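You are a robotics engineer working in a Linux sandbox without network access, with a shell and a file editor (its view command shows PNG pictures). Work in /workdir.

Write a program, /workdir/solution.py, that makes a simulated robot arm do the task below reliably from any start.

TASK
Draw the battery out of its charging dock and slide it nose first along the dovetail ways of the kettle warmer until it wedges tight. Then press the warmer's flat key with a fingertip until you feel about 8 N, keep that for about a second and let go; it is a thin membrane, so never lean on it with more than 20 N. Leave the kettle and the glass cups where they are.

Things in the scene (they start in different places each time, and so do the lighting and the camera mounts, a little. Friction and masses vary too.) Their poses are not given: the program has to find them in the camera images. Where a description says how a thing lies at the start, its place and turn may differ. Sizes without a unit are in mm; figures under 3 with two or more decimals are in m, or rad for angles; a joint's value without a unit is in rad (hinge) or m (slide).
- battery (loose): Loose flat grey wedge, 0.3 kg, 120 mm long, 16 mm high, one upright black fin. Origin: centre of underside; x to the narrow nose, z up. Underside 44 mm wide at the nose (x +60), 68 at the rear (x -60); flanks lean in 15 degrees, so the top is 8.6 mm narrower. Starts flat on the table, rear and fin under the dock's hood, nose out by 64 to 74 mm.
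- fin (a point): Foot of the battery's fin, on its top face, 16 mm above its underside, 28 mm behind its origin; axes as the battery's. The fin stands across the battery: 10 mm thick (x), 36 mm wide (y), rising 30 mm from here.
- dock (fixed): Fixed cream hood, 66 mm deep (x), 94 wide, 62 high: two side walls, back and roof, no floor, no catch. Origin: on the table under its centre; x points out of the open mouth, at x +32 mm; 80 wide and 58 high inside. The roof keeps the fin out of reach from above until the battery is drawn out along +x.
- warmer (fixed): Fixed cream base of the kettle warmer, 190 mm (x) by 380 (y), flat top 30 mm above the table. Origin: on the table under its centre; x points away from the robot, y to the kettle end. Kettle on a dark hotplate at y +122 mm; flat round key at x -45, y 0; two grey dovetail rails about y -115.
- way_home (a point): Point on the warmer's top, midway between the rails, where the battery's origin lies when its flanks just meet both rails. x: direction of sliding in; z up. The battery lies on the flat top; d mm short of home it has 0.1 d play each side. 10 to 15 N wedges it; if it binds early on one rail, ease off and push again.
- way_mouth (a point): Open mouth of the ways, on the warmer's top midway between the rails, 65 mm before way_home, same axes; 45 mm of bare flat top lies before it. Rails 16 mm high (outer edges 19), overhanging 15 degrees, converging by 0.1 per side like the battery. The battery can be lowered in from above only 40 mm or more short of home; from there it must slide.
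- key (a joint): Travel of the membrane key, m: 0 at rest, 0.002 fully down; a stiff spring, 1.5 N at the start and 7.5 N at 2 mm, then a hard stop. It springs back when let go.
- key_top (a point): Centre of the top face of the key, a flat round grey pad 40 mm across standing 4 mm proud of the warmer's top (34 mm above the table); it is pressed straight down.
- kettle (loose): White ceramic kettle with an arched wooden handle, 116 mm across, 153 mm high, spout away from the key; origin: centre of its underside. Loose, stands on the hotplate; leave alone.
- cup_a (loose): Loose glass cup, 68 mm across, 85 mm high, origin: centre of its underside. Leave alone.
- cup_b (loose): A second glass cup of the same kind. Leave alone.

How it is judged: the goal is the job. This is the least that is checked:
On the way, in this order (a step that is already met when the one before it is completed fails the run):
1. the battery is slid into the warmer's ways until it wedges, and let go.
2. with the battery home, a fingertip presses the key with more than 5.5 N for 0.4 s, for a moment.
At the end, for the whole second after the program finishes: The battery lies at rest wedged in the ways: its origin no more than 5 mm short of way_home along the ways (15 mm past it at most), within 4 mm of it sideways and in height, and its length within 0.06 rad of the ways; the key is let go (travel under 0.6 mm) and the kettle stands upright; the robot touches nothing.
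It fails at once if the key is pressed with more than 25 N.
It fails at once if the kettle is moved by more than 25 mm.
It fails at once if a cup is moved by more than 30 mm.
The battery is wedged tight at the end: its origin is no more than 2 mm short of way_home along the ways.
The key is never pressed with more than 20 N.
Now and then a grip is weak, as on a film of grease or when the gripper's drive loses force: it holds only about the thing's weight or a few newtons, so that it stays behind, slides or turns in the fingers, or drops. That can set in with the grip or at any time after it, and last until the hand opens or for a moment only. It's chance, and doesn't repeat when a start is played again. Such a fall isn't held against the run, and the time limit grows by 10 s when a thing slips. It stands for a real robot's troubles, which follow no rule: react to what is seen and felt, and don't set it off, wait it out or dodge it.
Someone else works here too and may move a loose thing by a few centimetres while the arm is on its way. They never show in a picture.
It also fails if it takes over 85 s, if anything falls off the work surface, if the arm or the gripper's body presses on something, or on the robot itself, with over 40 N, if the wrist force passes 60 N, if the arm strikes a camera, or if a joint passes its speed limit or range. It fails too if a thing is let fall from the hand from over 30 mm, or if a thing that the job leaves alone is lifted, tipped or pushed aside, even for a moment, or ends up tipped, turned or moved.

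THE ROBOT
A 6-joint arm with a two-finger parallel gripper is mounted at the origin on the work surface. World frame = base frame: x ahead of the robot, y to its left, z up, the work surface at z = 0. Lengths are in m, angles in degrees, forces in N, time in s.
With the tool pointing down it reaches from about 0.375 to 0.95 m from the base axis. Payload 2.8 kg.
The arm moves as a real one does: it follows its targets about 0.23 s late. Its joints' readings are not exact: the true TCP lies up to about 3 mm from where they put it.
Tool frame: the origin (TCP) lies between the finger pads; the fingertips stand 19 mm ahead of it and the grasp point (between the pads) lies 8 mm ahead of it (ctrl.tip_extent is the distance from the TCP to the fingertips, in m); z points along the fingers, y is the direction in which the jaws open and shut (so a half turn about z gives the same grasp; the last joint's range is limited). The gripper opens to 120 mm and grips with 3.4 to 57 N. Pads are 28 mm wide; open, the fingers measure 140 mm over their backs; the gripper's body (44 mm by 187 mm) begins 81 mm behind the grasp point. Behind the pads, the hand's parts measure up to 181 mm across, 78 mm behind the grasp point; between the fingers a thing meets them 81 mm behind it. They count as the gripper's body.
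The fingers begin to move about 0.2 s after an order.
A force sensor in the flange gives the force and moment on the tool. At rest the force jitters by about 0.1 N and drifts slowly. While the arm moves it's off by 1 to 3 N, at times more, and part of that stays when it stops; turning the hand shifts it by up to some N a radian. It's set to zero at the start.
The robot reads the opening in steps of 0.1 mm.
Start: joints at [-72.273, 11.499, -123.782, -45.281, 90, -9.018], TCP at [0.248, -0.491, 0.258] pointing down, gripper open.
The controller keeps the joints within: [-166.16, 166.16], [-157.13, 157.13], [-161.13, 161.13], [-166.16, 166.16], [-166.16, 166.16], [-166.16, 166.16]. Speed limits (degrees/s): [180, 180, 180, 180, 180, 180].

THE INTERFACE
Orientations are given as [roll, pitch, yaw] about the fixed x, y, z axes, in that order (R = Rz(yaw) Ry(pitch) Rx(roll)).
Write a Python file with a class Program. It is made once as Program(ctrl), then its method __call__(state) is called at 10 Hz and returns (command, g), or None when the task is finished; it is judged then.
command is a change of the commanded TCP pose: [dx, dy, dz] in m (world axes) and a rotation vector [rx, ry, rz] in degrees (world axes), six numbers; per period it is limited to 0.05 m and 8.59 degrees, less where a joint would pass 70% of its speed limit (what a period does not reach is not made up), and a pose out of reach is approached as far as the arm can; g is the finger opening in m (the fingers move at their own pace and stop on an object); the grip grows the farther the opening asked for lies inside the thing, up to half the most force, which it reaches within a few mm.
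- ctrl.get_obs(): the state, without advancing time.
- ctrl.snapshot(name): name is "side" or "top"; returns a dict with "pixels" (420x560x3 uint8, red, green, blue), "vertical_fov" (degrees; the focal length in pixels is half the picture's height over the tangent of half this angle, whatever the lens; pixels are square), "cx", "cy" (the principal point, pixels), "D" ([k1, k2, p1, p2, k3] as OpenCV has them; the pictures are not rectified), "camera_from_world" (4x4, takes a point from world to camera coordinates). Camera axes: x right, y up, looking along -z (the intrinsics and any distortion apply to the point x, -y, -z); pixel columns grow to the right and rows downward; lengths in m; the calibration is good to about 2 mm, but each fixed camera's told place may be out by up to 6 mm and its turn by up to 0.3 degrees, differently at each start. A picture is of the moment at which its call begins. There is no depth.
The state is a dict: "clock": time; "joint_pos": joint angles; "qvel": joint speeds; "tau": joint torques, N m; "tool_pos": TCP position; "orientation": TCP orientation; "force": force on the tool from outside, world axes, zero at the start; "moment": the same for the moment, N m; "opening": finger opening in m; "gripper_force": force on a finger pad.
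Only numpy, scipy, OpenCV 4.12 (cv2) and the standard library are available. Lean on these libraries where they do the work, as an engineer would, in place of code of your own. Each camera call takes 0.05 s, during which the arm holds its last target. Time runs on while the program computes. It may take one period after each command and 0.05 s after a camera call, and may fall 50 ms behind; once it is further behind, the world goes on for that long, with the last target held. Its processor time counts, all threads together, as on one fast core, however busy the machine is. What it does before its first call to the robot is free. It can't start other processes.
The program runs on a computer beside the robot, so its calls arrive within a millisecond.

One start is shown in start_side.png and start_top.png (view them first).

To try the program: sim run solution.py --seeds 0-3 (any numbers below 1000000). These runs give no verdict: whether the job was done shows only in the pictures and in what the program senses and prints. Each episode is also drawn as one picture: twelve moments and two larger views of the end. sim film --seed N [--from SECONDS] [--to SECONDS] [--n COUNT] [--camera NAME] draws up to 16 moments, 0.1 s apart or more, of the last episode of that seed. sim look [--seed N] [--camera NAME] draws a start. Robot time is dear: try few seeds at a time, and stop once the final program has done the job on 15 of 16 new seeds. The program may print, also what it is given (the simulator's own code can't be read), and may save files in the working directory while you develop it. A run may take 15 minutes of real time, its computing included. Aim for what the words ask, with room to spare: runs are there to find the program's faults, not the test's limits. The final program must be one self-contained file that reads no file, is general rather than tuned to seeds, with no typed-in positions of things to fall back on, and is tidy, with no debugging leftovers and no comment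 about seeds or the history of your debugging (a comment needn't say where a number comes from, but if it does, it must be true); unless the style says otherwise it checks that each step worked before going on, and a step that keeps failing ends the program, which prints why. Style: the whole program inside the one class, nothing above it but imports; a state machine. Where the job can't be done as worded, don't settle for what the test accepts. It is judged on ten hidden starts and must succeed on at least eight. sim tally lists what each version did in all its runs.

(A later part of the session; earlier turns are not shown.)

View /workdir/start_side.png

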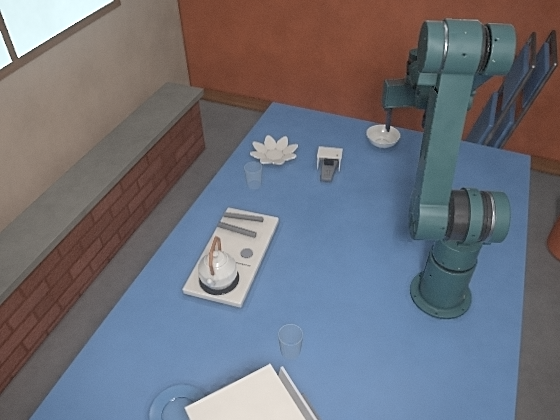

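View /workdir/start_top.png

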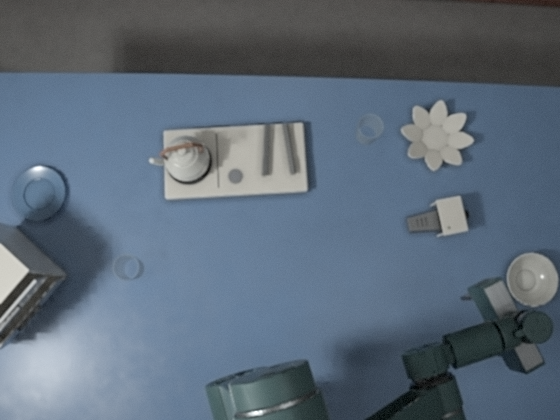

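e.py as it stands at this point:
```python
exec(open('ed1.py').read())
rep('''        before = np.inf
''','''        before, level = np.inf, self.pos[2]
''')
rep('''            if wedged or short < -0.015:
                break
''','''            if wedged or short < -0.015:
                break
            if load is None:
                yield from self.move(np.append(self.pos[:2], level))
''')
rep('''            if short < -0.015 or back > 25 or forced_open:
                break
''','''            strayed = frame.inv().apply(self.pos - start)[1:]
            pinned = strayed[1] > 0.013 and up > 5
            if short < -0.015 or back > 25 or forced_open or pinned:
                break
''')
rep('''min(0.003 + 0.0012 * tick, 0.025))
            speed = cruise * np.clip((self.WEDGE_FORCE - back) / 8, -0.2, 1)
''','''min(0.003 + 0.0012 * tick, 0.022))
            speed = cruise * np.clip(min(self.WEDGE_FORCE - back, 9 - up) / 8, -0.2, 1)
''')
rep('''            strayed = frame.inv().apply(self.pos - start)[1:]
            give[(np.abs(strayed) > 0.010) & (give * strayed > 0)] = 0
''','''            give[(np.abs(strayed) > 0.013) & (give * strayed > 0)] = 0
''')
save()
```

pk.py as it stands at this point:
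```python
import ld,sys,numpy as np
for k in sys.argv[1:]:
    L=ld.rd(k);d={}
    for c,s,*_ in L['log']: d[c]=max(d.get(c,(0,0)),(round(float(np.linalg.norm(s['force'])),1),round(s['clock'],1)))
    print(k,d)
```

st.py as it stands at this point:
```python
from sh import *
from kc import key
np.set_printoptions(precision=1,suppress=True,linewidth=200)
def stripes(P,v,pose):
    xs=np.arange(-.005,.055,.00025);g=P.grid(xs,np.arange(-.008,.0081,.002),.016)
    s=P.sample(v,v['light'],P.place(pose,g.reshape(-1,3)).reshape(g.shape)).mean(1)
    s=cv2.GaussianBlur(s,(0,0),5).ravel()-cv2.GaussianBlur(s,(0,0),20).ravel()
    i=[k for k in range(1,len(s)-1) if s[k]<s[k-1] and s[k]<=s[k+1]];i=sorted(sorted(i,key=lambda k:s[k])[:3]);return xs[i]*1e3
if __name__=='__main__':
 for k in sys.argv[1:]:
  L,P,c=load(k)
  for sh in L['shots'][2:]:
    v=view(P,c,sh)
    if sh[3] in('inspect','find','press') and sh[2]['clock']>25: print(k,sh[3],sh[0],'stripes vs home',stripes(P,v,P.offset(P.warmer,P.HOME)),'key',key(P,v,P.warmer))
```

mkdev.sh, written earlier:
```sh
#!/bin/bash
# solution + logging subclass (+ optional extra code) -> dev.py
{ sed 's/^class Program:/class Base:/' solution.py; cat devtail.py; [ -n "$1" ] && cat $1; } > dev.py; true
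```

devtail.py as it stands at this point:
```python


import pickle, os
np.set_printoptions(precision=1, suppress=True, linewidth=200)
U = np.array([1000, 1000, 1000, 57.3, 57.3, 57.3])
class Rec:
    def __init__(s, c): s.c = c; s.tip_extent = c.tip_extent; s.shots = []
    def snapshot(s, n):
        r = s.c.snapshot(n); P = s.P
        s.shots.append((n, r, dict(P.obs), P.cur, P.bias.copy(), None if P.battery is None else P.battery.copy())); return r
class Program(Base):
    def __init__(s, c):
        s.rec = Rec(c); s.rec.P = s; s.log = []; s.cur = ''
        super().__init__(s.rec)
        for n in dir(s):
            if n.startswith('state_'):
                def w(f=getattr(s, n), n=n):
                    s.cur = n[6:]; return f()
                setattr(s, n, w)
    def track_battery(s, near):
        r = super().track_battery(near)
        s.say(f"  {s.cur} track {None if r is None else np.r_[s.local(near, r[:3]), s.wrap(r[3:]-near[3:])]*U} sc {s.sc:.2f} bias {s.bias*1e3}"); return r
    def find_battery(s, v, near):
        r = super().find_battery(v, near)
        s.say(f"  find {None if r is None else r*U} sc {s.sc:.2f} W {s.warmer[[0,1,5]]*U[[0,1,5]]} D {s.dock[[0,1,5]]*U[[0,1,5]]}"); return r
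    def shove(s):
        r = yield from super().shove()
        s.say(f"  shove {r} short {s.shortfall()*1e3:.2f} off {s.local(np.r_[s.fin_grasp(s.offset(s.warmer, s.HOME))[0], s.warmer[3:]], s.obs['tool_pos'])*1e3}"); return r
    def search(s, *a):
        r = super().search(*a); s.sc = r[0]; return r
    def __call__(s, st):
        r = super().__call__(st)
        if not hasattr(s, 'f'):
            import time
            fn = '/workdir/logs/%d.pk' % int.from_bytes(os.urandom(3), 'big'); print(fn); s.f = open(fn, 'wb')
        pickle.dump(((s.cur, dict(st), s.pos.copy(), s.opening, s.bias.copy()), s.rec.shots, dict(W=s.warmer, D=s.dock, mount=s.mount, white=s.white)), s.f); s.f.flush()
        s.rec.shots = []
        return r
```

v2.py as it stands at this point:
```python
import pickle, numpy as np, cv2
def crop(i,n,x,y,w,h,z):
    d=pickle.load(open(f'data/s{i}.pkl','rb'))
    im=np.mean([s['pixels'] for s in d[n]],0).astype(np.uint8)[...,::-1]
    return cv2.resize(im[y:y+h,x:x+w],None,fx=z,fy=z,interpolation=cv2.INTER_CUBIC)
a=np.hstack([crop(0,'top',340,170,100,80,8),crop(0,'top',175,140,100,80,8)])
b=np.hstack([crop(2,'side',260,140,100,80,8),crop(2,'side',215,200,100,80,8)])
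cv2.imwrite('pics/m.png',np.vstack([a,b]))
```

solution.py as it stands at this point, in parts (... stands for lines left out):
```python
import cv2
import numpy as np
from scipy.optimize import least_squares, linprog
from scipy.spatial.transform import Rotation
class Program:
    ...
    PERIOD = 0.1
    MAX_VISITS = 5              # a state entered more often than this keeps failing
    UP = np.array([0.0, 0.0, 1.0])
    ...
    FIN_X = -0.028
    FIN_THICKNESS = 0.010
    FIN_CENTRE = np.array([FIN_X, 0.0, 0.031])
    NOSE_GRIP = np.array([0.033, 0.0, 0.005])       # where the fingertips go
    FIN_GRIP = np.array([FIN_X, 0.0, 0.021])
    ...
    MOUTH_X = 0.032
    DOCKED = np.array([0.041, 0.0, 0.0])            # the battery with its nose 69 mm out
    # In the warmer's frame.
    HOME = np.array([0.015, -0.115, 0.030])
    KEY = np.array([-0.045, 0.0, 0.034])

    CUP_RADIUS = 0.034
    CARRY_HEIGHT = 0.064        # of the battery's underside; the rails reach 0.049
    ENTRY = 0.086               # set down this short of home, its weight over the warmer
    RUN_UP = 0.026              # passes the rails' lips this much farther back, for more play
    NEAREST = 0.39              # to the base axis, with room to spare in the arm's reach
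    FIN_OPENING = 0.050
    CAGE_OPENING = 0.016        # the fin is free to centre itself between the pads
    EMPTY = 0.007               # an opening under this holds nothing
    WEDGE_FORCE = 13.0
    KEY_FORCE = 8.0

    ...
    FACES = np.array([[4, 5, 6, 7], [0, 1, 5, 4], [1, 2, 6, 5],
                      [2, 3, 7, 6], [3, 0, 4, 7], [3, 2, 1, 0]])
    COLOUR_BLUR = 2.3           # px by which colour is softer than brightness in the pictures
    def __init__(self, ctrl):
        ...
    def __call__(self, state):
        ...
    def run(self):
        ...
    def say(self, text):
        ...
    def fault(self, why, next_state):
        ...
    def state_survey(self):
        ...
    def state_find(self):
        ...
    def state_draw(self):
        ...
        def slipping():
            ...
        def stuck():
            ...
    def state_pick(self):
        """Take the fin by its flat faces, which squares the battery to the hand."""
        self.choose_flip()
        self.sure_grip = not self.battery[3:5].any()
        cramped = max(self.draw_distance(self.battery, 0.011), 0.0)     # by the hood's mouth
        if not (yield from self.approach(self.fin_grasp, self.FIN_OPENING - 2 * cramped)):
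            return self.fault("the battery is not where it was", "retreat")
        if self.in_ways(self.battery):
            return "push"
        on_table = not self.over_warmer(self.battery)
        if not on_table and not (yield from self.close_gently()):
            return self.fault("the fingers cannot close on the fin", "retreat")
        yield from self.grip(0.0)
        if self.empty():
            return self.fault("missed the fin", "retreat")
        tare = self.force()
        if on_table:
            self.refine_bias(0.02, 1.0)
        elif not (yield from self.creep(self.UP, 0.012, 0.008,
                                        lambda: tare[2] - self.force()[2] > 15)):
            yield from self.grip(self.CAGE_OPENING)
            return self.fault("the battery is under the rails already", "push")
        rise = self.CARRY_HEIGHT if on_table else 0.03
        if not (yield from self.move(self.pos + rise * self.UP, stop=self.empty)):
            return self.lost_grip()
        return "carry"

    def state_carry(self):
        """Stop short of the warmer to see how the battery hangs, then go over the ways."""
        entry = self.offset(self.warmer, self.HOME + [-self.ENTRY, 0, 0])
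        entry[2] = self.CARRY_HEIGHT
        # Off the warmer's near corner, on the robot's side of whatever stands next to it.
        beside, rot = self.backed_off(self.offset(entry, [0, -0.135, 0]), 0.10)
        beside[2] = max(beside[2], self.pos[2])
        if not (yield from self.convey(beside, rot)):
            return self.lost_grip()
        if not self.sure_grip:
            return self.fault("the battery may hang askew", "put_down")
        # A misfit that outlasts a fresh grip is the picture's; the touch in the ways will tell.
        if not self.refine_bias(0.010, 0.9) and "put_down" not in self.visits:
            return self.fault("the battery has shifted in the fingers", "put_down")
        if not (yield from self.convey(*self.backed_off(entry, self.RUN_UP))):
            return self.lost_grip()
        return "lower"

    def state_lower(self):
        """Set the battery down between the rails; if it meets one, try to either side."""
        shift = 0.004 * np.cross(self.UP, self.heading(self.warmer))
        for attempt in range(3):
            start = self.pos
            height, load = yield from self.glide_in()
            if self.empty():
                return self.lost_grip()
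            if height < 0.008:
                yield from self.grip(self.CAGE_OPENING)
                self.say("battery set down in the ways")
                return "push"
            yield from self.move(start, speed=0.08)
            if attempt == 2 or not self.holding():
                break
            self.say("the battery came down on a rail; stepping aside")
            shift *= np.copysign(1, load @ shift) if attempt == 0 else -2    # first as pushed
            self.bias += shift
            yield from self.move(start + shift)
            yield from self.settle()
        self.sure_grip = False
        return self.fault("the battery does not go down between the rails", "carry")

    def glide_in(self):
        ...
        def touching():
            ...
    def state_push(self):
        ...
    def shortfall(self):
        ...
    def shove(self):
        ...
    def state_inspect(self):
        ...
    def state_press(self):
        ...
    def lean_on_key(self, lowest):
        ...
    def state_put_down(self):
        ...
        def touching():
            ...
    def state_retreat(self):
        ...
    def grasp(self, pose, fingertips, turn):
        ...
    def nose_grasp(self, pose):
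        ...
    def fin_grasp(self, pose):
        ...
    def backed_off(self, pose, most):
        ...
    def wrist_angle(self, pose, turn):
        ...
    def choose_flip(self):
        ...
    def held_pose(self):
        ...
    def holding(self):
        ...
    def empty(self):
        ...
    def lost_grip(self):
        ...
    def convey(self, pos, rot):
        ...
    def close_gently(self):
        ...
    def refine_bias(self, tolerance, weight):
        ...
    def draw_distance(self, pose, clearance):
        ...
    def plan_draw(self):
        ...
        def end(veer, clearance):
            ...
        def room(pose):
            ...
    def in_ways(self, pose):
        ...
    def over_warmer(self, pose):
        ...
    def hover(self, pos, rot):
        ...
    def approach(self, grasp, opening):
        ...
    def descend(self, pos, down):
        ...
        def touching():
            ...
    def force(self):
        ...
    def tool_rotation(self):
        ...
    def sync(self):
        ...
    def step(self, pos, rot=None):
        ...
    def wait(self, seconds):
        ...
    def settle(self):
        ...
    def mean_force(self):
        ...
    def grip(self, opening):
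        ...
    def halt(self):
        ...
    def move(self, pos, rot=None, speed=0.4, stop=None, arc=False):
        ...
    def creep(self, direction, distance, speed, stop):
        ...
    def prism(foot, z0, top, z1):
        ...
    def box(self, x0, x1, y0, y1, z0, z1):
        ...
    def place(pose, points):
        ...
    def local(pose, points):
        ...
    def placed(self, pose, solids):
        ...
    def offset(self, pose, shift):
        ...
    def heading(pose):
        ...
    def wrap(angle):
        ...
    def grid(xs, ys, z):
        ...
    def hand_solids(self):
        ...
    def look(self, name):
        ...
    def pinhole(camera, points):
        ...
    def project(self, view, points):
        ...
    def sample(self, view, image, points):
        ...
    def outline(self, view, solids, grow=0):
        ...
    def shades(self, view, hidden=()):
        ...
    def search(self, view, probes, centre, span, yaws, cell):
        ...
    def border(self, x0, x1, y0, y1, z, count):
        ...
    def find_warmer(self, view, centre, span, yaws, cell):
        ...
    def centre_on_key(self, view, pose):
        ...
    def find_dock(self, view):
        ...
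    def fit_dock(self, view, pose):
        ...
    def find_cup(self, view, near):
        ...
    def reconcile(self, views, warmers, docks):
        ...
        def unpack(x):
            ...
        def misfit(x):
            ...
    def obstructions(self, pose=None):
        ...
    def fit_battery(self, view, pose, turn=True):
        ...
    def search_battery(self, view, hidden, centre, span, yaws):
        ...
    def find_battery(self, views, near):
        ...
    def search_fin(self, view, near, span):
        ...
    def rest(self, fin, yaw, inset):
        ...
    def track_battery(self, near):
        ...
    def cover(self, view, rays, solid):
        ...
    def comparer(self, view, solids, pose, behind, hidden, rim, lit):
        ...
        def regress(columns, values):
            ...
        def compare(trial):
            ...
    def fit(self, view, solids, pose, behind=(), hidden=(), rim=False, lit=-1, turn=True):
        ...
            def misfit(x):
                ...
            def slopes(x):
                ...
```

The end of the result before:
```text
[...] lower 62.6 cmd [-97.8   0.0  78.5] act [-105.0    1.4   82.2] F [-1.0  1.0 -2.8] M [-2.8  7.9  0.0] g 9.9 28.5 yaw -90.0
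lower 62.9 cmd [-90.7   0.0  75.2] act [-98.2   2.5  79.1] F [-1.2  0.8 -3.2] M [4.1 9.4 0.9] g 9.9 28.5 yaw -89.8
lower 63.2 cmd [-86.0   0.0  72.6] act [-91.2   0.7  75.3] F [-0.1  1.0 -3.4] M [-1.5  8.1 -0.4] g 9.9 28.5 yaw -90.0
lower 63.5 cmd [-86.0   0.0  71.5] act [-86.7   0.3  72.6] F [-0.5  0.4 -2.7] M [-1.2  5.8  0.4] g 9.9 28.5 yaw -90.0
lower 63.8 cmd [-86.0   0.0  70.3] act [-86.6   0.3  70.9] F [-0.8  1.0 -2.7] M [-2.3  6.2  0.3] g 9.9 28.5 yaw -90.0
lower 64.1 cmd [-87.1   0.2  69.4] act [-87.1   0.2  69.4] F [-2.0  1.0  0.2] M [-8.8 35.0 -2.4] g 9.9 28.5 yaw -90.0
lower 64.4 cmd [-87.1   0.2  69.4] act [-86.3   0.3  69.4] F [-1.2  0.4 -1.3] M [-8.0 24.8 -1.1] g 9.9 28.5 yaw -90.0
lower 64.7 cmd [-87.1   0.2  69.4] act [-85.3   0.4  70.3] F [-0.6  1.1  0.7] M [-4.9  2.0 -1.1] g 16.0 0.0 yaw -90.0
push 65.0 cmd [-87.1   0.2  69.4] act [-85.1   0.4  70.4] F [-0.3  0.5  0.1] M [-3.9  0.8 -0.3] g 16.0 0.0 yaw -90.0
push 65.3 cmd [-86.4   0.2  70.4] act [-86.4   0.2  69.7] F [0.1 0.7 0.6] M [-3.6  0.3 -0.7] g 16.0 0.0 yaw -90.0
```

```bash
cd /workdir; cat > e.py <<'EOF'
exec(open('ed1.py').read())
rep('''    RUN_UP = 0.026              # passes the rails' lips this much farther back, for more play
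''','')
method('backed_off','')
rep('''        beside, rot = self.backed_off(self.offset(entry, [0, -0.135, 0]), 0.10)
''','''        for back in np.linspace(0.10, 0, 11):
            beside, rot = self.fin_grasp(self.offset(entry, [-back, -0.135, 0]))
            if np.hypot(*beside[:2]) > self.NEAREST:
                break
''')
rep('self.convey(*self.backed_off(entry, self.RUN_UP))','self.convey(*self.fin_grasp(entry))')
method('glide_in','''
    def sink(self):
        """Go straight down to a touch; the height over the warmer's top, and the force met."""
        floor, tare = self.pos[2] - (self.held_pose()[2] - self.HOME[2]), self.force()

        def touching():
            return self.force()[2] - tare[2] > 3.0 or not self.holding()

        for height, speed in ((0.023, 0.05), (0.002, 0.010), (-0.005, 0.004)):
            if not (yield from self.creep(-self.UP, self.pos[2] - floor - height, speed, touching)):
                break
        return self.obs["tool_pos"][2] - floor, self.force() - tare
''')
rep('self.glide_in()','self.sink()')
rep('''            if height < 0.008:''','''            if height < 0.010:''')
rep('''            self.refine_bias(0.02, 1.0)
''','''            along = self.heading(self.battery)      # the only way in which the jaws centre it
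            error = self.misfit_in_hand(0.02)
            if error is not None:
                self.bias += (error @ along) * along
''')
rep('''        # A misfit that outlasts a fresh grip is the picture's; the touch in the ways will tell.
        if not self.refine_bias(0.010, 0.9) and "put_down" not in self.visits:
''','''        error = self.misfit_in_hand(0.010)
        if error is not None:
            self.bias += 0.9 * error
        elif "put_down" not in self.visits:     # after a fresh grip, the touch in the ways decides
''')
method('refine_bias','''
    def misfit_in_hand(self, tolerance):
        """Where the held battery should be, less where it is seen; None if far off or unseen."""
        expected = self.held_pose()
        seen = self.track_battery(expected)
        if seen is None or np.linalg.norm(seen[:2] - expected[:2]) > tolerance:
            return None
        return np.append((expected - seen)[:2], 0.0)
''')
save()
EOF
python3 e.py; python3 -m pyflakes solution.py; awk 'length>100{print FNR": "length}' solution.py; sed -n '/def state_draw/,/def state_inspect/p' solution.py
cat > injH.py <<'EOF'
_P = Program
class Program(_P):
    def misfit_in_hand(s, tol):
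        r = super().misfit_in_hand(tol)
        if s.cur == 'carry' and s.visits['carry'] == 1: s.bias[1] += 0.007
        return r
EOF
cat > injI.py <<'EOF'
_P = Program
class Program(_P):
    def fin_grasp(s, pose):
        p, r = super().fin_grasp(pose)
        return (p + [0, 0, .007] if s.cur == 'pick' else p), r
EOF
./mkdev.sh injH.py; mv dev.py devH.py; ./mkdev.sh injI.py; mv dev.py devI.py; ./mkdev.sh
sim run devH.py --seeds 207 > o2 & sim run devI.py --seeds 300 > o3 & sim run dev.py --seeds 402 > o1; wait; cat o1 o2 o3 | grep -v "drawn,\|printed\|draw track\|  find"; ids=$(cat o1 o2 o3 | grep -o 'logs/[0-9]*' |cut -d/ -f2); python3 pk.py $ids; python3 st.py $ids | grep inspect
```

```text
    def state_draw(self):
        """Take the nose by its flanks and pull until the battery is clear of the hood."""
        if not (yield from self.approach(self.nose_grasp, 0.088)):
            return self.fault("the battery is not where it was", "retreat")
        yield from self.grip(0.025)
        start, width, tare = self.pos, self.obs["opening"], self.force()
        if not 0.036 < width < 0.058:
            return self.fault("missed the battery's nose", "retreat")

        def slipping():
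            return abs(self.obs["opening"] - width) > 0.002

        def stuck():
            return np.linalg.norm((self.force() - tare)[:2]) > 15

        end = self.plan_draw()
        pull = self.place(end, self.NOSE_GRIP) - self.place(self.battery, self.NOSE_GRIP)
        rot = Rotation.from_euler("z", end[5] - self.battery[5]) * self.rot
        drawn = yield from self.move(start + pull, rot, 0.06, lambda: slipping() or stuck())
        if drawn:                       # else let go at once: slippery flanks wedge the hand up
            yield from self.settle()
        drawn, nose = drawn and not slipping(), self.pos
        made = min(np.linalg.norm(nose - start) / max(np.linalg.norm(pull), 0.001), 1.0)
        self.battery += (end - self.battery) * made * (1.0 if drawn else 0.5)
        yield from self.grip(width + 0.018)
        yield from self.move(self.pos + 0.06 * self.UP)
        if not drawn:
            return self.fault("the battery slipped or stuck on its way out", "draw")
        pose = self.track_battery(self.battery)
        if pose is None:
            return self.fault("lost sight of the battery", "retreat")
        self.battery = pose
        # The jaws have centred the nose, which shows the cameras' error across it.
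        across = np.cross(self.UP, self.heading(pose))
        error = (nose - self.place(pose, self.NOSE_GRIP) - self.bias) @ across
        if abs(error) < 0.013:
            self.bias += error * across
        if self.draw_distance(pose, 0.002) > 0:
            return self.fault("the battery stayed behind", "draw")
        self.say("battery drawn out")
        return "pick"

    def state_pick(self):
        """Take the fin by its flat faces, which squares the battery to the hand."""
        self.choose_flip()
        self.sure_grip = not self.battery[3:5].any()
        cramped = max(self.draw_distance(self.battery, 0.011), 0.0)     # by the hood's mouth
        if not (yield from self.approach(self.fin_grasp, self.FIN_OPENING - 2 * cramped)):
            return self.fault("the battery is not where it was", "retreat")
        if self.in_ways(self.battery):
            return "push"
        on_table = not self.over_warmer(self.battery)
        if not on_table and not (yield from self.close_gently()):
            return self.fault("the fingers cannot close on the fin", "retreat")
        yield from self.grip(0.0)
        if self.empty():
            return self.fault("missed the fin", "retreat")
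        tare = self.force()
        if on_table:
            along = self.heading(self.battery)      # the only way in which the jaws centre it
            error = self.misfit_in_hand(0.02)
            if error is not None:
                self.bias += (error @ along) * along
        elif not (yield from self.creep(self.UP, 0.012, 0.008,
                                        lambda: tare[2] - self.force()[2] > 15)):
            yield from self.grip(self.CAGE_OPENING)
            return self.fault("the battery is under the rails already", "push")
        rise = self.CARRY_HEIGHT if on_table else 0.03
        if not (yield from self.move(self.pos + rise * self.UP, stop=self.empty)):
            return self.lost_grip()
        return "carry"

    def state_carry(self):
        """Stop short of the warmer to see how the battery hangs, then go over the ways."""
        entry = self.offset(self.warmer, self.HOME + [-self.ENTRY, 0, 0])
        entry[2] = self.CARRY_HEIGHT
        # Off the warmer's near corner, on the robot's side of whatever stands next to it.
        for back in np.linspace(0.10, 0, 11):
            beside, rot = self.fin_grasp(self.offset(entry, [-back, -0.135, 0]))
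            if np.hypot(*beside[:2]) > self.NEAREST:
                break
        beside[2] = max(beside[2], self.pos[2])
        if not (yield from self.convey(beside, rot)):
            return self.lost_grip()
        if not self.sure_grip:
            return self.fault("the battery may hang askew", "put_down")
        error = self.misfit_in_hand(0.010)
        if error is not None:
            self.bias += 0.9 * error
        elif "put_down" not in self.visits:     # after a fresh grip, the touch in the ways decides
            return self.fault("the battery has shifted in the fingers", "put_down")
        if not (yield from self.convey(*self.fin_grasp(entry))):
            return self.lost_grip()
        return "lower"

    def state_lower(self):
        """Set the battery down between the rails; if it meets one, try to either side."""
        shift = 0.004 * np.cross(self.UP, self.heading(self.warmer))
        for attempt in range(3):
            start = self.pos
            height, load = yield from self.sink()
            if self.empty():
                return self.lost_grip()
            if height < 0.010:
                yield from self.grip(self.CAGE_OPENING)
                self.say("battery set down in the ways")
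                return "push"
            yield from self.move(start, speed=0.08)
            if attempt == 2 or not self.holding():
                break
            self.say("the battery came down on a rail; stepping aside")
            shift *= np.copysign(1, load @ shift) if attempt == 0 else -2    # first as pushed
            self.bias += shift
            yield from self.move(start + shift)
            yield from self.settle()
        self.sure_grip = False
        return self.fault("the battery does not go down between the rails", "carry")

    def sink(self):
        """Go straight down to a touch; the height over the warmer's top, and the force met."""
        floor, tare = self.pos[2] - (self.held_pose()[2] - self.HOME[2]), self.force()

        def touching():
            return self.force()[2] - tare[2] > 3.0 or not self.holding()

        for height, speed in ((0.023, 0.05), (0.002, 0.010), (-0.005, 0.004)):
            if not (yield from self.creep(-self.UP, self.pos[2] - floor - height, speed, touching)):
                break
        return self.obs["tool_pos"][2] - floor, self.force() - tare

    def state_push(self):
        """Slide the battery home with the rear pad; push again until it gives no more."""
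        before, level = np.inf, self.pos[2]
        for _ in range(4):
            load = yield from self.shove()
            short = self.shortfall()
            wedged = load is not None and before - short < 0.001 and short < 0.010
            before = short
            self.opening = self.obs["opening"] + 0.007      # eases off, the joints at rest
            yield from self.halt()
            yield from self.wait(0.5)
            if wedged or short < -0.015:
                break
            if load is None:
                yield from self.move(np.append(self.pos[:2], level))
        self.battery = self.offset(self.warmer, self.HOME - [short, 0, 0])
        yield from self.move(self.pos + 0.07 * self.UP)
        if not wedged:
            return self.fault("the battery does not wedge", "retreat")
        self.say(f"battery wedged with {load:.1f} N")
        return "inspect"

    def shortfall(self):
        """How far short of home a battery lies whose fin is against the rear pad."""
        home = self.fin_grasp(self.offset(self.warmer, self.HOME))[0]
        slack = (self.obs["opening"] - self.FIN_THICKNESS) / 2
        return (home - self.obs["tool_pos"]) @ self.heading(self.warmer) + slack

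    def shove(self):
        """Push along the ways until they bear the wedging force; that force, or None.

        The wrist gives downwards under load, and the pad's friction would then pin the
        battery to the top. So the hand yields upwards and sideways, and only a push that
        is nearly along the ways counts.
        """
        frame = Rotation.from_euler("z", self.warmer[5])
        start, steady = self.pos, 0
        tare = yield from self.mean_force()
        for tick in range(150):
            back, aside, up = frame.inv().apply(self.force() - tare) * [-1, 1, 1]
            short = self.shortfall()
            firm = back > self.WEDGE_FORCE - 1.5 and np.hypot(aside, up) < 0.4 * back
            steady = steady + 1 if firm else 0
            if steady == 3:
                return back
            forced_open = self.obs["opening"] > self.opening + 0.004
            strayed = frame.inv().apply(self.pos - start)[1:]
            pinned = strayed[1] > 0.013 and up > 5
            if short < -0.015 or back > 25 or forced_open or pinned:
                break
            cruise = np.clip(0.9 * (short - 0.004), 0.004, min(0.003 + 0.0012 * tick, 0.022))
            speed = cruise * np.clip(min(self.WEDGE_FORCE - back, 9 - up) / 8, -0.2, 1)
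            give = np.array([0.0005 * aside, 0.0006 * (up - 0.1 * back - 0.3)])
            if tick < 6 and short > 0.02:       # meet the fin on the rise, not bearing down on it
                give[1] += 0.005
            give[(np.abs(strayed) > 0.013) & (give * strayed > 0)] = 0
            yield self.step(self.pos + frame.apply([speed, *give]) * self.PERIOD)
        return None

    def state_inspect(self):
seed 402: ran (60.13 s, 0.23 s of it while the program computed)
  peaks (forces smoothed over 0.04 s; joint_speed as a share of its limit): {'wrist_N': 34.53, 'joint_speed': 0.52}
    /workdir/logs/12772997.pk
    [ 11.0 s] battery drawn out
    [ 14.0 s]   pick track [-1.   0.1  0.   0.   0.  -0.1] sc 0.83 bias [3.1 2.  0. ]
    [ 14.9 s]   pick track [-1.7  0.3  0.   0.   0.  -0.1] sc 0.73 bias [3.1 2.  0. ]
    [ 18.0 s]   pick track [ 4.1  2.1  0.  -0.  -0.1  0. ] sc 0.65 bias [3.1 2.  0. ]
    [ 22.0 s]   carry track [ 2.5  2.5 -0.  -0.   0.   0. ] sc 0.70 bias [ 5.3 -1.4  0. ]
    [ 27.9 s] battery set down in the ways
    [ 34.2 s]   shove None short 25.53 off [-22.5   0.6  13.6]
    [ 37.1 s]   shove None short 16.57 off [-9.9  1.7  4.5]
    [ 44.6 s]   shove 14.050993673174343 short -1.10 off [11.4  0.4  4.4]
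    [ 48.5 s]   shove 13.911996246081447 short -1.11 off [15.   0.9  4.7]
    [ 49.7 s] battery wedged with 13.9 N
    [ 50.3 s]   inspect track [-1.  -0.1  0.   0.   0.   0. ] sc 0.70 bias [ 2.9 -3.5  0. ]
    [ 50.3 s] battery at home (+0.6 mm along the ways)
    [ 58.8 s] key pressed with 8.3 N and let go; done
1 run
seed 207: stopped at 85.00 s: out of time (85.0 s, 0.21 s of it while the program computed)
  peaks (forces smoothed over 0.04 s; joint_speed as a share of its limit): {'wrist_N': 16.15, 'joint_speed': 0.44}
    /workdir/logs/8351472.pk
    [ 11.2 s] battery drawn out
    [ 14.1 s]   pick track [-1.3 -0.2  0.   0.   0.   0.9] sc 0.83 bias [0.2 0.1 0. ]
    [ 15.0 s]   pick track [-3.3 -0.1  0.   0.   0.   1. ] sc 0.70 bias [0.2 0.1 0. ]
    [ 18.2 s]   pick track [-3.6  1.5 -0.   0.  -0.1  0. ] sc 0.57 bias [0.2 0.1 0. ]
    [ 21.7 s]   carry track [ 0.5  3.1 -0.  -0.  -0.1  0. ] sc 0.36 bias [-1.6  3.3  0. ]
    [ 25.2 s] the battery came down on a rail; stepping aside
    [ 27.8 s] the battery came down on a rail; stepping aside
    [ 30.2 s] the battery does not go down between the rails -> carry
    [ 31.9 s] the battery may hang askew -> put_down
    [ 38.9 s]   pick track [-0.6  9.   0.   0.   0.   0.5] sc 0.88 bias [-2.1 11.4  0. ]
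    [ 39.9 s]   pick track [-0.2  7.5  0.   0.   0.   2. ] sc 0.89 bias [-2.1 11.4  0. ]
    [ 43.1 s]   pick track [ 1.1  6.8 -0.  -0.   0.   0. ] sc 0.65 bias [-2.1 11.4  0. ]
    [ 44.4 s]   carry track [-0.5 11.  -0.  -0.  -0.   0. ] sc 0.43 bias [-3.2 11.4  0. ]
    [ 47.9 s] the battery came down on a rail; stepping aside
    [ 50.6 s] the battery came down on a rail; stepping aside
    [ 53.0 s] the battery does not go down between the rails -> carry
    [ 54.7 s] the battery may hang askew -> put_down
    [ 61.8 s]   pick track [-1.2 12.   0.   0.   0.   1.2] sc 0.88 bias [-3.3 15.4  0. ]
    [ 61.8 s] the battery has moved; following it
    [ 62.6 s]   pick track [-0.  -0.   0.   0.   0.   0.1] sc 0.90 bias [-3.3 15.4  0. ]
    [ 63.7 s]   pick track [ 0.4 -1.1  0.   0.   0.   1.5] sc 0.86 bias [-3.3 15.4  0. ]
    [ 66.8 s]   pick track [ 0.3 -1.5 -0.   0.   0.   0. ] sc 0.58 bias [-3.3 15.4  0. ]
    [ 68.6 s]   carry track [-1.3  1.7 -0.  -0.  -0.   0. ] sc 0.33 bias [-3.6 15.4  0. ]
    [ 74.5 s] battery set down in the ways
    [ 84.8 s]   shove 14.22776850400069 short -2.08 off [ 5.1 -0.6  3.2]
1 run
seed 300: ran (53.15 s, 0.25 s of it while the program computed)
  peaks (forces smoothed over 0.04 s; joint_speed as a share of its limit): {'wrist_N': 27.33, 'joint_speed': 0.47}
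    /workdir/logs/6559233.pk
    [ 11.6 s] battery drawn out
    [ 14.5 s]   pick track [-0.9 -0.2  0.   0.   0.  -2.1] sc 0.86 bias [3.  0.6 0. ]
    [ 15.4 s]   pick track [-1.5 -0.2  0.   0.   0.  -2.4] sc 0.78 bias [3.  0.6 0. ]
    [ 18.5 s]   pick track [ 2.8  2.  -0.   0.1  0.1  0. ] sc 0.64 bias [3.  0.6 0. ]
    [ 22.1 s]   carry track [-0.6  0.1  0.   0.1  0.2  0. ] sc 0.67 bias [ 3.5 -2.2  0. ]
    [ 24.7 s] the battery came down on a rail; stepping aside
    [ 28.3 s] battery set down in the ways
    [ 37.6 s]   shove None short 3.52 off [-0.5 -0.1 18.5]
    [ 41.5 s]   shove 14.423153823450674 short 3.47 off [ 3.1 -0.1  7.8]
    [ 42.7 s] battery wedged with 14.4 N
    [ 43.5 s]   inspect track [3.  0.3 0.  0.  0.  0. ] sc 0.60 bias [4.4 1.6 0. ]
    [ 43.5 s] battery at home (-2.0 mm along the ways)
    [ 51.9 s] key pressed with 8.4 N and let go; done
1 run
12772997 {'survey': (0, 0), 'find': (1.2, 0.1), 'draw': (2.6, 1.1), 'pick': (5.9, 18.5), 'carry': (5.2, 19.3), 'lower': (10.6, 27.2), 'push': (35.5, 37.1), 'inspect': (1.8, 49.7), 'press': (10.9, 57.4)}
8351472 {'survey': (0, 0), 'find': (1.0, 0.1), 'draw': (8.4, 8.7), 'pick': (6.1, 18.5), 'carry': (4.6, 22.3), 'lower': (7.3, 73.9), 'put_down': (11.5, 59.9), 'push': (16.9, 83.5)}
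6559233 {'survey': (0, 0), 'find': (1.7, 0.1), 'draw': (7.4, 8.4), 'pick': (5.1, 18.9), 'carry': (4.6, 19.9), 'lower': (21.5, 27.7), 'push': (27.5, 32.4), 'inspect': (1.5, 42.8), 'press': (11.8, 50.5)}
12772997 inspect side stripes vs home [12.5 24.8 37. ] key [ 0.   0.  20.5]
6559233 inspect side stripes vs home [11.5 24.  36.3] key [-0.5 -0.1 20.1]
```

```bash
cd /workdir; cp solution.py v27.py; cat > e.py <<'EOF'
exec(open('ed1.py').read())
method('state_lower','''
    def state_lower(self):
        """Set the battery down between the rails, stepping away from one that it meets."""
        across, start = np.cross(self.UP, self.heading(self.warmer)), self.pos
        shift = np.zeros(3)
        for tries_left in (3, 2, 1, 0):
            height, load = yield from self.sink()
            if self.empty():
                return self.lost_grip()
            if height < 0.010:
                self.bias += shift
                yield from self.grip(self.CAGE_OPENING)
                self.say("battery set down in the ways")
                return "push"
            yield from self.move(start + shift, speed=0.08)
            if not tries_left or not self.holding():
                break
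            self.say("the battery came down on a rail; stepping aside")
            shift += np.copysign(0.004, load @ across) * across
            yield from self.move(start + shift)
            yield from self.settle()
        self.sure_grip = False
        return self.fault("the battery does not go down between the rails", "carry")
''')
rep('''        before, level = np.inf, self.pos[2]
        for _ in range(4):
            load = yield from self.shove()
''','''        before, level = np.inf, self.fin_grasp(self.offset(self.warmer, self.HOME))[0][2]
        for _ in range(6):
            load = yield from self.shove(level)
''')
rep('def shove(self):','def shove(self, level):')
rep('''battery to the top. So the hand yields upwards and sideways, and only a push that
        is nearly along the ways counts.''','''battery to the top. So the pad creeps up the fin from the given level, the hand
        yields upwards and sideways, and only a push that is nearly along the ways counts.''')
rep('start, steady = self.pos, 0','start, steady = np.append(self.pos[:2], level), 0')
rep('pinned = strayed[1] > 0.013 and','pinned = strayed[1] > 0.018 and')
rep('''            if tick < 6 and short > 0.02:       # meet the fin on the rise, not bearing down on it
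                give[1] += 0.005
            give[(np.abs(strayed) > 0.013) &''','''            if short > 0.006:
                give[1] = max(give[1], 0.005 if tick < 6 else 0.08 * speed)
            give[(np.abs(strayed) > [0.010, 0.018]) &''')
save()
EOF
python3 e.py; sed -i 's/def shove(s):/def shove(s, l):/; s/super().shove()/super().shove(l)/' devtail.py
./mkdev.sh injH.py; mv dev.py devH.py; ./mkdev.sh
sim run devH.py --seeds 207 > o2 & sim run dev.py --seeds 300,401,402 > o1; wait; cat o1 o2 | grep -v "drawn\|printed\|track\|  find"; ids=$(cat o1 o2 | grep -o 'logs/[0-9]*' |cut -d/ -f2); python3 pk.py $ids; python3 st.py $ids | grep inspect
```

```text
seed 300: ran (53.37 s, 0.17 s of it while the program computed)
  peaks (forces smoothed over 0.04 s; joint_speed as a share of its limit): {'wrist_N': 18.65, 'joint_speed': 0.47}
    /workdir/logs/2948743.pk
    [ 27.9 s] battery set down in the ways
    [ 37.5 s]   shove 13.850838016100328 short 1.27 off [ 1.8 -0.1 13.4]
    [ 41.5 s]   shove 14.13995152951686 short 1.25 off [ 5.4 -0.3 13. ]
    [ 42.7 s] battery wedged with 14.1 N
    [ 43.5 s] battery at home (-0.8 mm along the ways)
    [ 52.1 s] key pressed with 8.6 N and let go; done
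seed 401: ran (53.27 s, 0.27 s of it while the program computed)
  peaks (forces smoothed over 0.04 s; joint_speed as a share of its limit): {'wrist_N': 17.95, 'joint_speed': 0.46}
    /workdir/logs/6533574.pk
    [ 27.0 s] battery set down in the ways
    [ 37.3 s]   shove 14.093509242903263 short -0.96 off [ 4.  -2.  12.4]
    [ 41.4 s]   shove 13.999042801191047 short -0.97 off [ 7.6 -1.2 12.5]
    [ 42.6 s] battery wedged with 14.0 N
    [ 43.4 s] battery at home (-0.9 mm along the ways)
    [ 52.0 s] key pressed with 8.3 N and let go; done
seed 402: ran (54.09 s, 0.19 s of it while the program computed)
  peaks (forces smoothed over 0.04 s; joint_speed as a share of its limit): {'wrist_N': 16.41, 'joint_speed': 0.52}
    /workdir/logs/9788621.pk
    [ 27.8 s] battery set down in the ways
    [ 38.3 s]   shove 13.80171762788117 short -1.20 off [ 4.3 -1.  13.4]
    [ 42.2 s]   shove 13.615600923127591 short -1.23 off [ 7.8 -0.7 13.4]
    [ 43.4 s] battery wedged with 13.6 N
    [ 44.2 s] battery at home (+0.7 mm along the ways)
    [ 52.8 s] key pressed with 8.1 N and let go; done
3 run
seed 207: ran (59.38 s, 0.38 s of it while the program computed)
  peaks (forces smoothed over 0.04 s; joint_speed as a share of its limit): {'wrist_N': 17.51, 'joint_speed': 0.44}
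    /workdir/logs/2907649.pk
    [ 25.3 s] the battery came down on a rail; stepping aside
    [ 27.9 s] the battery came down on a rail; stepping aside
    [ 32.8 s] battery set down in the ways
    [ 42.9 s]   shove 14.167274258025746 short -1.52 off [ 4.6  0.4 10.7]
    [ 47.5 s]   shove 13.833910766040711 short -1.53 off [ 8.2  1.3 12. ]
    [ 48.7 s] battery wedged with 13.8 N
    [ 49.5 s] battery at home (+1.1 mm along the ways)
    [ 58.1 s] key pressed with 8.2 N and let go; done
1 run
2948743 {'survey': (0, 0), 'find': (1.7, 0.1), 'draw': (12.7, 8.8), 'pick': (5.7, 19.0), 'carry': (4.9, 20.7), 'lower': (8.1, 27.3), 'push': (18.7, 36.5), 'inspect': (1.6, 42.8), 'press': (11.7, 50.6)}
6533574 {'survey': (0, 0), 'find': (1.3, 0.1), 'draw': (9.3, 8.8), 'pick': (7.7, 18.5), 'carry': (6.6, 19.4), 'lower': (10.9, 26.3), 'push': (18.0, 28.3), 'inspect': (1.7, 42.9), 'press': (10.1, 50.4)}
9788621 {'survey': (0, 0), 'find': (1.2, 0.1), 'draw': (2.8, 8.0), 'pick': (6.4, 18.5), 'carry': (5.4, 19.2), 'lower': (9.9, 27.1), 'push': (17.4, 36.7), 'inspect': (1.2, 43.7), 'press': (10.8, 51.5)}
2907649 {'survey': (0, 0), 'find': (1.0, 0.1), 'draw': (8.7, 8.9), 'pick': (6.0, 18.7), 'carry': (4.2, 22.2), 'lower': (6.9, 32.2), 'push': (18.5, 41.3), 'inspect': (1.8, 49.1), 'press': (11.4, 56.9)}
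2948743 inspect side stripes vs home [11.5 24.  36.5] key [-0.6 -0.  20.2]
6533574 inspect side stripes vs home [12.  24.  36.3] key [-0.3 -0.3 20.6]
9788621 inspect side stripes vs home [12.3 24.8 37. ] key [-0.   0.1 20.5]
2907649 inspect side stripes vs home [12.3 24.5 36.8] key [ 0.2  0.3 20.4]
```

```bash
cd /workdir; python3 -m pyflakes solution.py; awk 'length>100{print FNR": "length}' solution.py; grep -n "#" solution.py | cut -c1-130; md5sum solution.py; for r in 500-503 504-507; do sim run solution.py --seeds $r > g$r; grep -v "drawn\|printed\|set down" g$r; sim tally | tail -1; done
```

```text
20:    MAX_VISITS = 5              # a state entered more often than this keeps failing
23:    # In the battery's frame.
27:    NOSE_GRIP = np.array([0.033, 0.0, 0.005])       # where the fingertips go
29:    # In the dock's frame.
31:    DOCKED = np.array([0.041, 0.0, 0.0])            # the battery with its nose 69 mm out
32:    # In the warmer's frame.
37:    CARRY_HEIGHT = 0.064        # of the battery's underside; the rails reach 0.049
38:    ENTRY = 0.086               # set down this short of home, its weight over the warmer
39:    NEAREST = 0.39              # to the base axis, with room to spare in the arm's reach
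41:    CAGE_OPENING = 0.016        # the fin is free to centre itself between the pads
42:    EMPTY = 0.007               # an opening under this holds nothing
46:    # Corner indices of a solid's faces, anticlockwise from outside.
49:    COLOUR_BLUR = 2.3           # px by which colour is softer than brightness in the pictures
67:        self.mount = {"top": np.eye(4), "side": np.eye(4)}      # corrections to the cameras
68:        self.white = {}                 # tint of the warmer's top in each camera
69:        self.bias = np.zeros(3)         # where the arm finds a thing, less where it is seen
72:        self.flip = 0.0                 # half turn of the hand chosen for the fin
73:        self.sure_grip = False          # the fin was taken upright and at a known height
103:    # ------------------------------------------------------------------ states
159:        if drawn:                       # else let go at once: slippery flanks wedge the hand up
172:        # The jaws have centred the nose, which shows the cameras' error across it.
186:        cramped = max(self.draw_distance(self.battery, 0.011), 0.0)     # by the hood's mouth
199:            along = self.heading(self.battery)      # the only way in which the jaws centre it
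216:        # Off the warmer's near corner, on the robot's side of whatever stands next to it.
229:        elif "put_down" not in self.visits:     # after a fresh grip, the touch in the ways decides
278:            self.opening = self.obs["opening"] + 0.007      # eases off, the joints at rest
364:        while self.force()[2] - np.median(readings[-8:]) < 1.2:     # the zero drifts on the way
373:            if len(held) == 9:          # the arm's lag makes up the second
408:    # ------------------------------------------------------- grasps and checks
430:        first_joint = np.arctan2(pose[1], pose[0]) - 0.17       # the wrist is offset sideways
494:        corners = np.array([(x, side * y, 0) for side in (-1, 1) for x, y in      # fingers, nose
565:        unsure = 0.013 if self.over_warmer(self.battery) else 0.0       # of its height there
569:            self.battery[2] += 0.008        # it lies higher than it looked, so on something
575:    # ------------------------------------------------------------------ motion
628:        if abs(turn[2]) > 1:        # go the way round that the last joint's range allows
657:    # ---------------------------------------------------------------- geometry
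704:    # ------------------------------------------------------------------ vision
893:        for turn in (40, 180):          # a fall seldom turns it far
902:        # It lies on the top camera's ray; the fin in the side picture tells how high.
958:        if self.holding():              # the pads fix its turn and nearly its place
961:        if self.over_warmer(near):      # grey on grey: go by the fin alone
1008:            if solids[-1] is self.fin:      # it is black all over
0a43c669932f5247355e70c38ffec119  solution.py
seed 500: ran (54.05 s, 0.15 s of it while the program computed)
  peaks (forces smoothed over 0.04 s; joint_speed as a share of its limit): {'wrist_N': 16.76, 'joint_speed': 0.45}
    [ 43.7 s] battery wedged with 13.5 N
    [ 44.5 s] battery at home (-0.4 mm along the ways)
    [ 52.8 s] key pressed with 8.1 N and let go; done
seed 501: ran (54.4 s, 0.2 s of it while the program computed)
  peaks (forces smoothed over 0.04 s; joint_speed as a share of its limit): {'wrist_N': 15.54, 'joint_speed': 0.43}
    [ 43.9 s] battery wedged with 14.3 N
    [ 44.6 s] battery at home (+1.6 mm along the ways)
    [ 53.1 s] key pressed with 8.4 N and let go; done
seed 502: ran (53.62 s, 0.22 s of it while the program computed)
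  peaks (forces smoothed over 0.04 s; joint_speed as a share of its limit): {'wrist_N': 15.76, 'joint_speed': 0.5}
    [ 43.0 s] battery wedged with 14.1 N
    [ 43.9 s] battery at home (-0.6 mm along the ways)
    [ 52.3 s] key pressed with 8.3 N and let go; done
seed 503: ran (53.74 s, 0.24 s of it while the program computed)
  peaks (forces smoothed over 0.04 s; joint_speed as a share of its limit): {'wrist_N': 19.19, 'joint_speed': 0.47}
    [ 43.2 s] battery wedged with 14.1 N
    [ 44.0 s] battery at home (+0.8 mm along the ways)
    [ 52.4 s] key pressed with 8.2 N and let go; done
4 run
version 33, solution.py as it stands: 4 runs, on seeds 500-503; peak wrist force 19 N, highest fall 0 mm, largest shift of a thing to be left alone 0 mm
seed 504: ran (53.08 s, 0.17 s of it while the program computed)
  peaks (forces smoothed over 0.04 s; joint_speed as a share of its limit): {'wrist_N': 17.82, 'joint_speed': 0.42}
    [ 42.4 s] battery wedged with 13.9 N
    [ 43.2 s] battery at home (+0.4 mm along the ways)
    [ 51.8 s] key pressed with 8.1 N and let go; done
seed 505: ran (65.88 s, 0.13 s of it while the program computed)
  peaks (forces smoothed over 0.04 s; joint_speed as a share of its limit): {'wrist_N': 16.82, 'joint_speed': 0.44}
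    [ 18.8 s] the battery slipped out of the fingers -> retreat
    [ 55.4 s] battery wedged with 14.3 N
    [ 56.2 s] battery at home (-1.4 mm along the ways)
    [ 64.6 s] key pressed with 8.4 N and let go; done
seed 506: ran (54.11 s, 0.21 s of it while the program computed)
  peaks (forces smoothed over 0.04 s; joint_speed as a share of its limit): {'wrist_N': 17.35, 'joint_speed': 0.44}
    [ 43.5 s] battery wedged with 14.0 N
    [ 44.3 s] battery at home (+0.2 mm along the ways)
    [ 52.8 s] key pressed with 8.2 N and let go; done
seed 507: ran (55.48 s, 0.17 s of it while the program computed)
  peaks (forces smoothed over 0.04 s; joint_speed as a share of its limit): {'wrist_N': 18.04, 'joint_speed': 0.47}
    [ 45.2 s] battery wedged with 14.6 N
    [ 45.9 s] battery at home (-0.5 mm along the ways)
    [ 54.2 s] key pressed with 8.4 N and let go; done
4 run
version 33, solution.py as it stands: 8 runs, on seeds 500-507; peak wrist force 19 N, highest fall 0 mm, largest shift of a thing to be left alone 0 mm
```

```bash
cd /workdir; for r in 508-511 512-515; do sim run solution.py --seeds $r > g$r; grep -v "drawn\|printed\|set down" g$r; sim tally | tail -1; done; python3 - <<'EOF'
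import cv2,numpy as np,glob,os
ims=[]
for s in range(500,516):
    f=sorted(glob.glob(f'pics/film_*_{s}.png'),key=os.path.getmtime)[0];im=cv2.imread(f)[675:,:600]
    c=cv2.resize(im[90:350,110:490],None,fx=1.2,fy=1.2,interpolation=2);cv2.putText(c,str(s),(5,20),0,.7,(0,255,255),2);ims.append(c)
cv2.imwrite('pics/m.png',np.vstack([np.hstack(ims[i:i+4]) for i in range(0,16,4)]))
EOF
md5sum solution.py; sim tally | tail -19
```

View /workdir/pics/m.png

```text
seed 508: ran (54.33 s, 0.23 s of it while the program computed)
  peaks (forces smoothed over 0.04 s; joint_speed as a share of its limit): {'wrist_N': 16.45, 'joint_speed': 0.44}
    [ 43.5 s] battery wedged with 14.2 N
    [ 44.4 s] battery at home (+0.1 mm along the ways)
    [ 53.0 s] key pressed with 8.2 N and let go; done
seed 509: ran (69.11 s, 0.21 s of it while the program computed)
  peaks (forces smoothed over 0.04 s; joint_speed as a share of its limit): {'wrist_N': 19.78, 'joint_speed': 0.54}
    [  9.2 s] the battery slipped or stuck on its way out -> draw
    [ 10.2 s] the battery has moved; following it
    [ 17.8 s] the battery slipped or stuck on its way out -> draw
    [ 18.9 s] the battery has moved; following it
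    [ 58.6 s] battery wedged with 14.1 N
    [ 59.4 s] battery at home (-0.1 mm along the ways)
    [ 67.8 s] key pressed with 8.4 N and let go; done
seed 510: ran (73.23 s, 0.28 s of it while the program computed)
  peaks (forces smoothed over 0.04 s; joint_speed as a share of its limit): {'wrist_N': 22.25, 'joint_speed': 0.46}
    [  9.3 s] the battery slipped or stuck on its way out -> draw
    [ 10.3 s] the battery has moved; following it
    [ 17.7 s] the battery slipped or stuck on its way out -> draw
    [ 19.7 s] the battery has moved; following it
    [ 62.6 s] battery wedged with 14.4 N
    [ 63.4 s] battery at home (-0.1 mm along the ways)
    [ 71.9 s] key pressed with 8.0 N and let go; done
seed 511: ran (52.19 s, 0.19 s of it while the program computed)
  peaks (forces smoothed over 0.04 s; joint_speed as a share of its limit): {'wrist_N': 18.6, 'joint_speed': 0.45}
    [ 41.7 s] battery wedged with 14.2 N
    [ 42.5 s] battery at home (-0.8 mm along the ways)
    [ 50.9 s] key pressed with 7.9 N and let go; done
4 run
version 33, solution.py as it stands: 12 runs, on seeds 500-511; peak wrist force 22 N, highest fall 0 mm, largest shift of a thing to be left alone 0 mm
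seed 512: ran (53.74 s, 0.34 s of it while the program computed)
  peaks (forces smoothed over 0.04 s; joint_speed as a share of its limit): {'wrist_N': 18.2, 'joint_speed': 0.49}
    [ 43.1 s] battery wedged with 13.9 N
    [ 43.9 s] battery at home (+0.0 mm along the ways)
    [ 52.4 s] key pressed with 8.0 N and let go; done
seed 513: ran (53.43 s, 0.23 s of it while the program computed)
  peaks (forces smoothed over 0.04 s; joint_speed as a share of its limit): {'wrist_N': 16.95, 'joint_speed': 0.52}
    [ 42.6 s] battery wedged with 13.7 N
    [ 43.4 s] battery at home (+0.5 mm along the ways)
    [ 52.1 s] key pressed with 8.3 N and let go; done
seed 514: ran (54.93 s, 0.33 s of it while the program computed)
  peaks (forces smoothed over 0.04 s; joint_speed as a share of its limit): {'wrist_N': 16.99, 'joint_speed': 0.51}
    [ 44.2 s] battery wedged with 13.0 N
    [ 45.0 s] battery at home (+0.0 mm along the ways)
    [ 53.6 s] key pressed with 8.2 N and let go; done
seed 515: ran (62.85 s, 0.3 s of it while the program computed)
  peaks (forces smoothed over 0.04 s; joint_speed as a share of its limit): {'wrist_N': 14.92, 'joint_speed': 0.45}
    [ 18.5 s] the battery slipped out of the fingers -> retreat
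    [ 52.3 s] battery wedged with 13.8 N
    [ 53.1 s] battery at home (+0.2 mm along the ways)
    [ 61.5 s] key pressed with 8.3 N and let go; done
4 run
version 33, solution.py as it stands: 16 runs, on seeds 500-515; peak wrist force 22 N, highest fall 0 mm, largest shift of a thing to be left alone 0 mm
0a43c669932f5247355e70c38ffec119  solution.py
versions 1-21: 85 runs
version 22, dev.py: 4 runs, on seeds 300,306,308-309; peak wrist force 23 N, highest fall 0 mm, largest shift of a thing to be left alone 0 mm
version 23, dev.py: 5 runs, on seeds 300,306,308,401-402; peak wrist force 38 N, highest fall 0 mm, largest shift of a thing to be left alone 0 mm
version 24, solution.py: 8 runs, on seeds 400-407; peak wrist force 46 N, highest fall 0 mm, largest shift of a thing to be left alone 0 mm
version 25, dev.py: 1 runs, on seeds 402; peak wrist force 35 N, highest fall 0 mm, largest shift of a thing to be left alone 0 mm
version 26, dev.py: 3 runs, on seeds 300,401-402; peak wrist force 36 N, highest fall 0 mm, largest shift of a thing to be left alone 0 mm
version 27, dev.py: 4 runs, on seeds 300,401-402,404; peak wrist force 59 N, highest fall 0 mm, largest shift of a thing to be left alone 0 mm
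version 28, devI.py: 1 runs, on seeds 300; peak wrist force 27 N, highest fall 0 mm, largest shift of a thing to be left alone 0 mm
version 29, dev.py: 1 runs, on seeds 402; peak wrist force 34 N, highest fall 0 mm, largest shift of a thing to be left alone 0 mm
version 30, devH.py: 1 runs, on seeds 207; peak wrist force 16 N, highest fall 0 mm, largest shift of a thing to be left alone 0 mm
version 31, dev.py: 3 runs, on seeds 300,401-402; peak wrist force 19 N, highest fall 0 mm, largest shift of a thing to be left alone 0 mm
version 32, devH.py: 1 runs, on seeds 207; peak wrist force 18 N, highest fall 0 mm, largest shift of a thing to be left alone 0 mm
version 33, solution.py as it stands: 16 runs, on seeds 500-515; peak wrist force 22 N, highest fall 0 mm, largest shift of a thing to be left alone 0 mm
```

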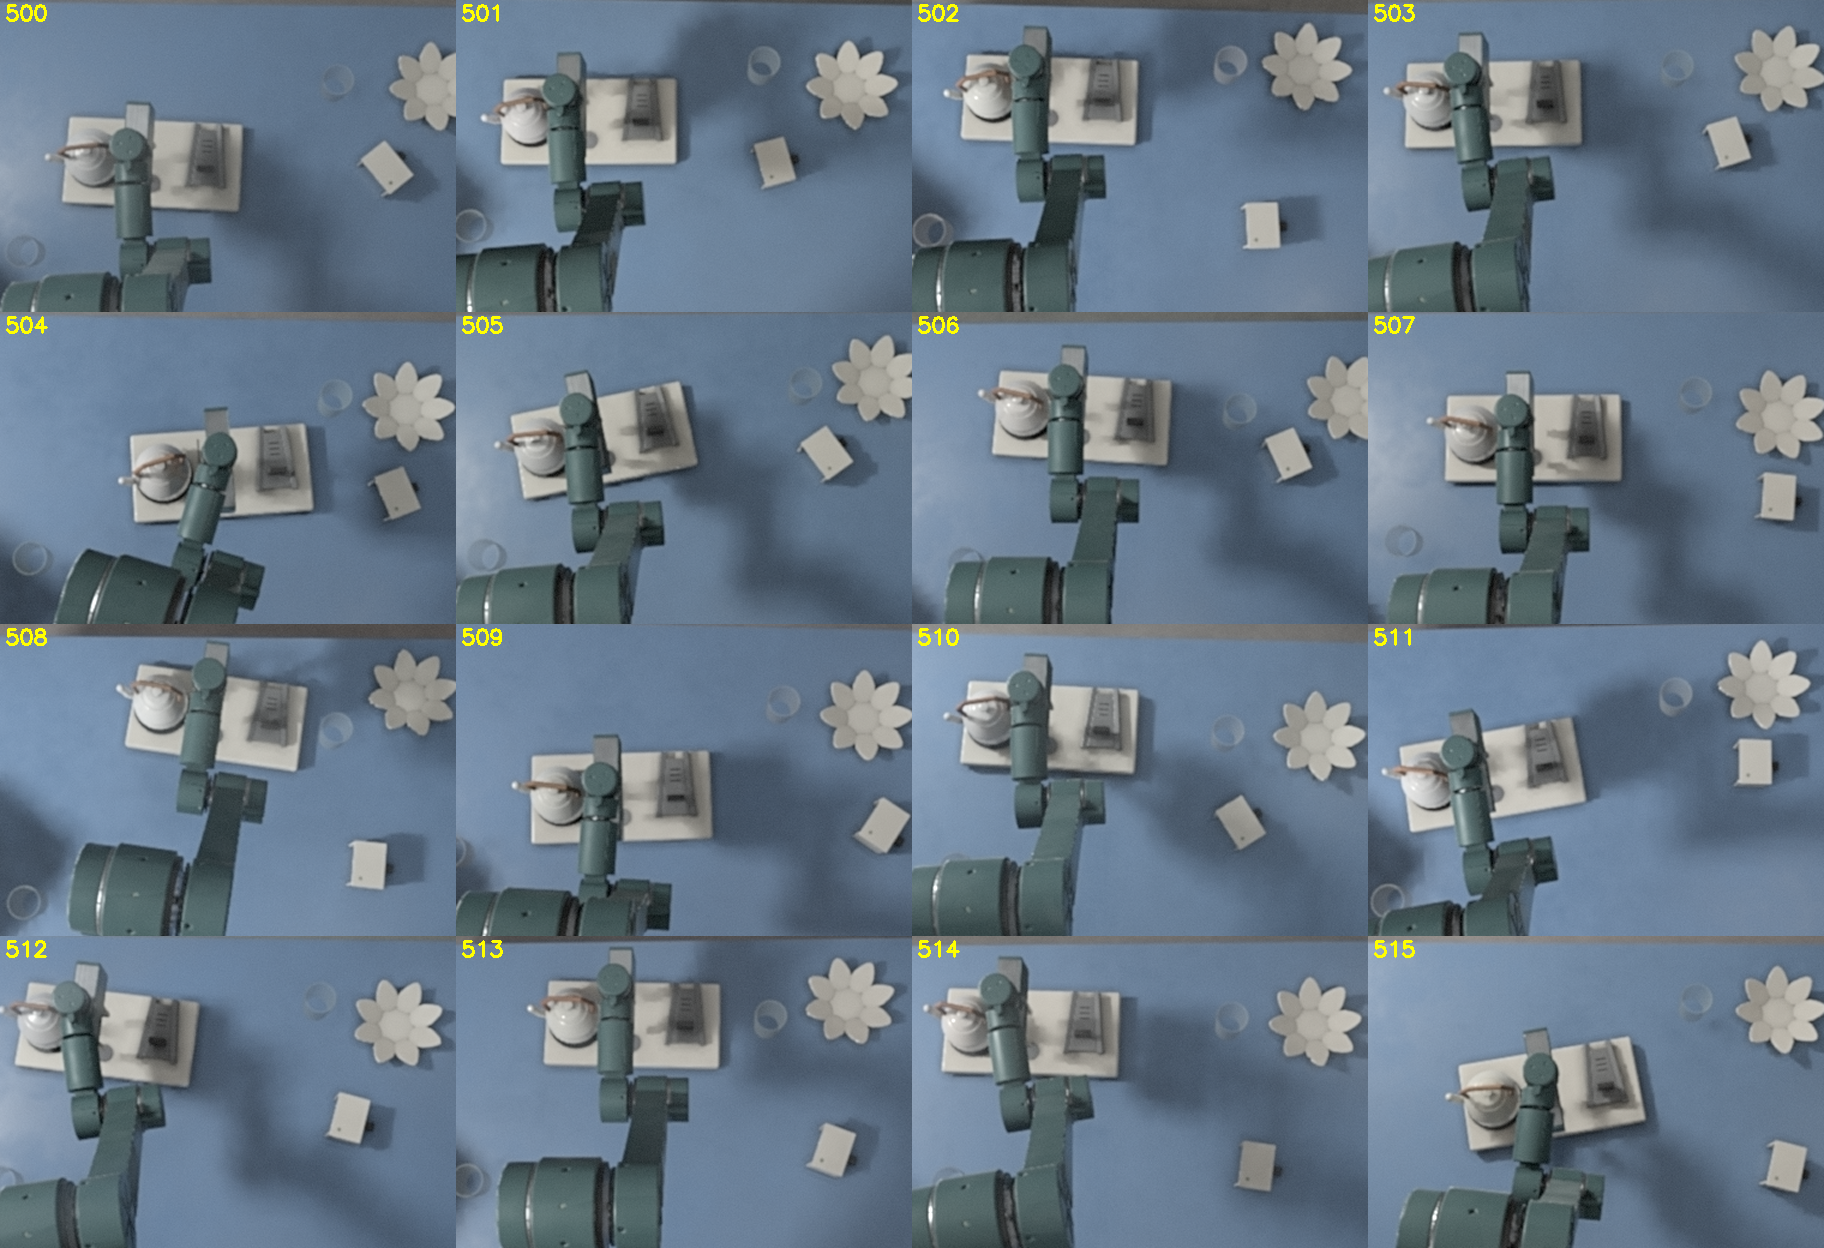

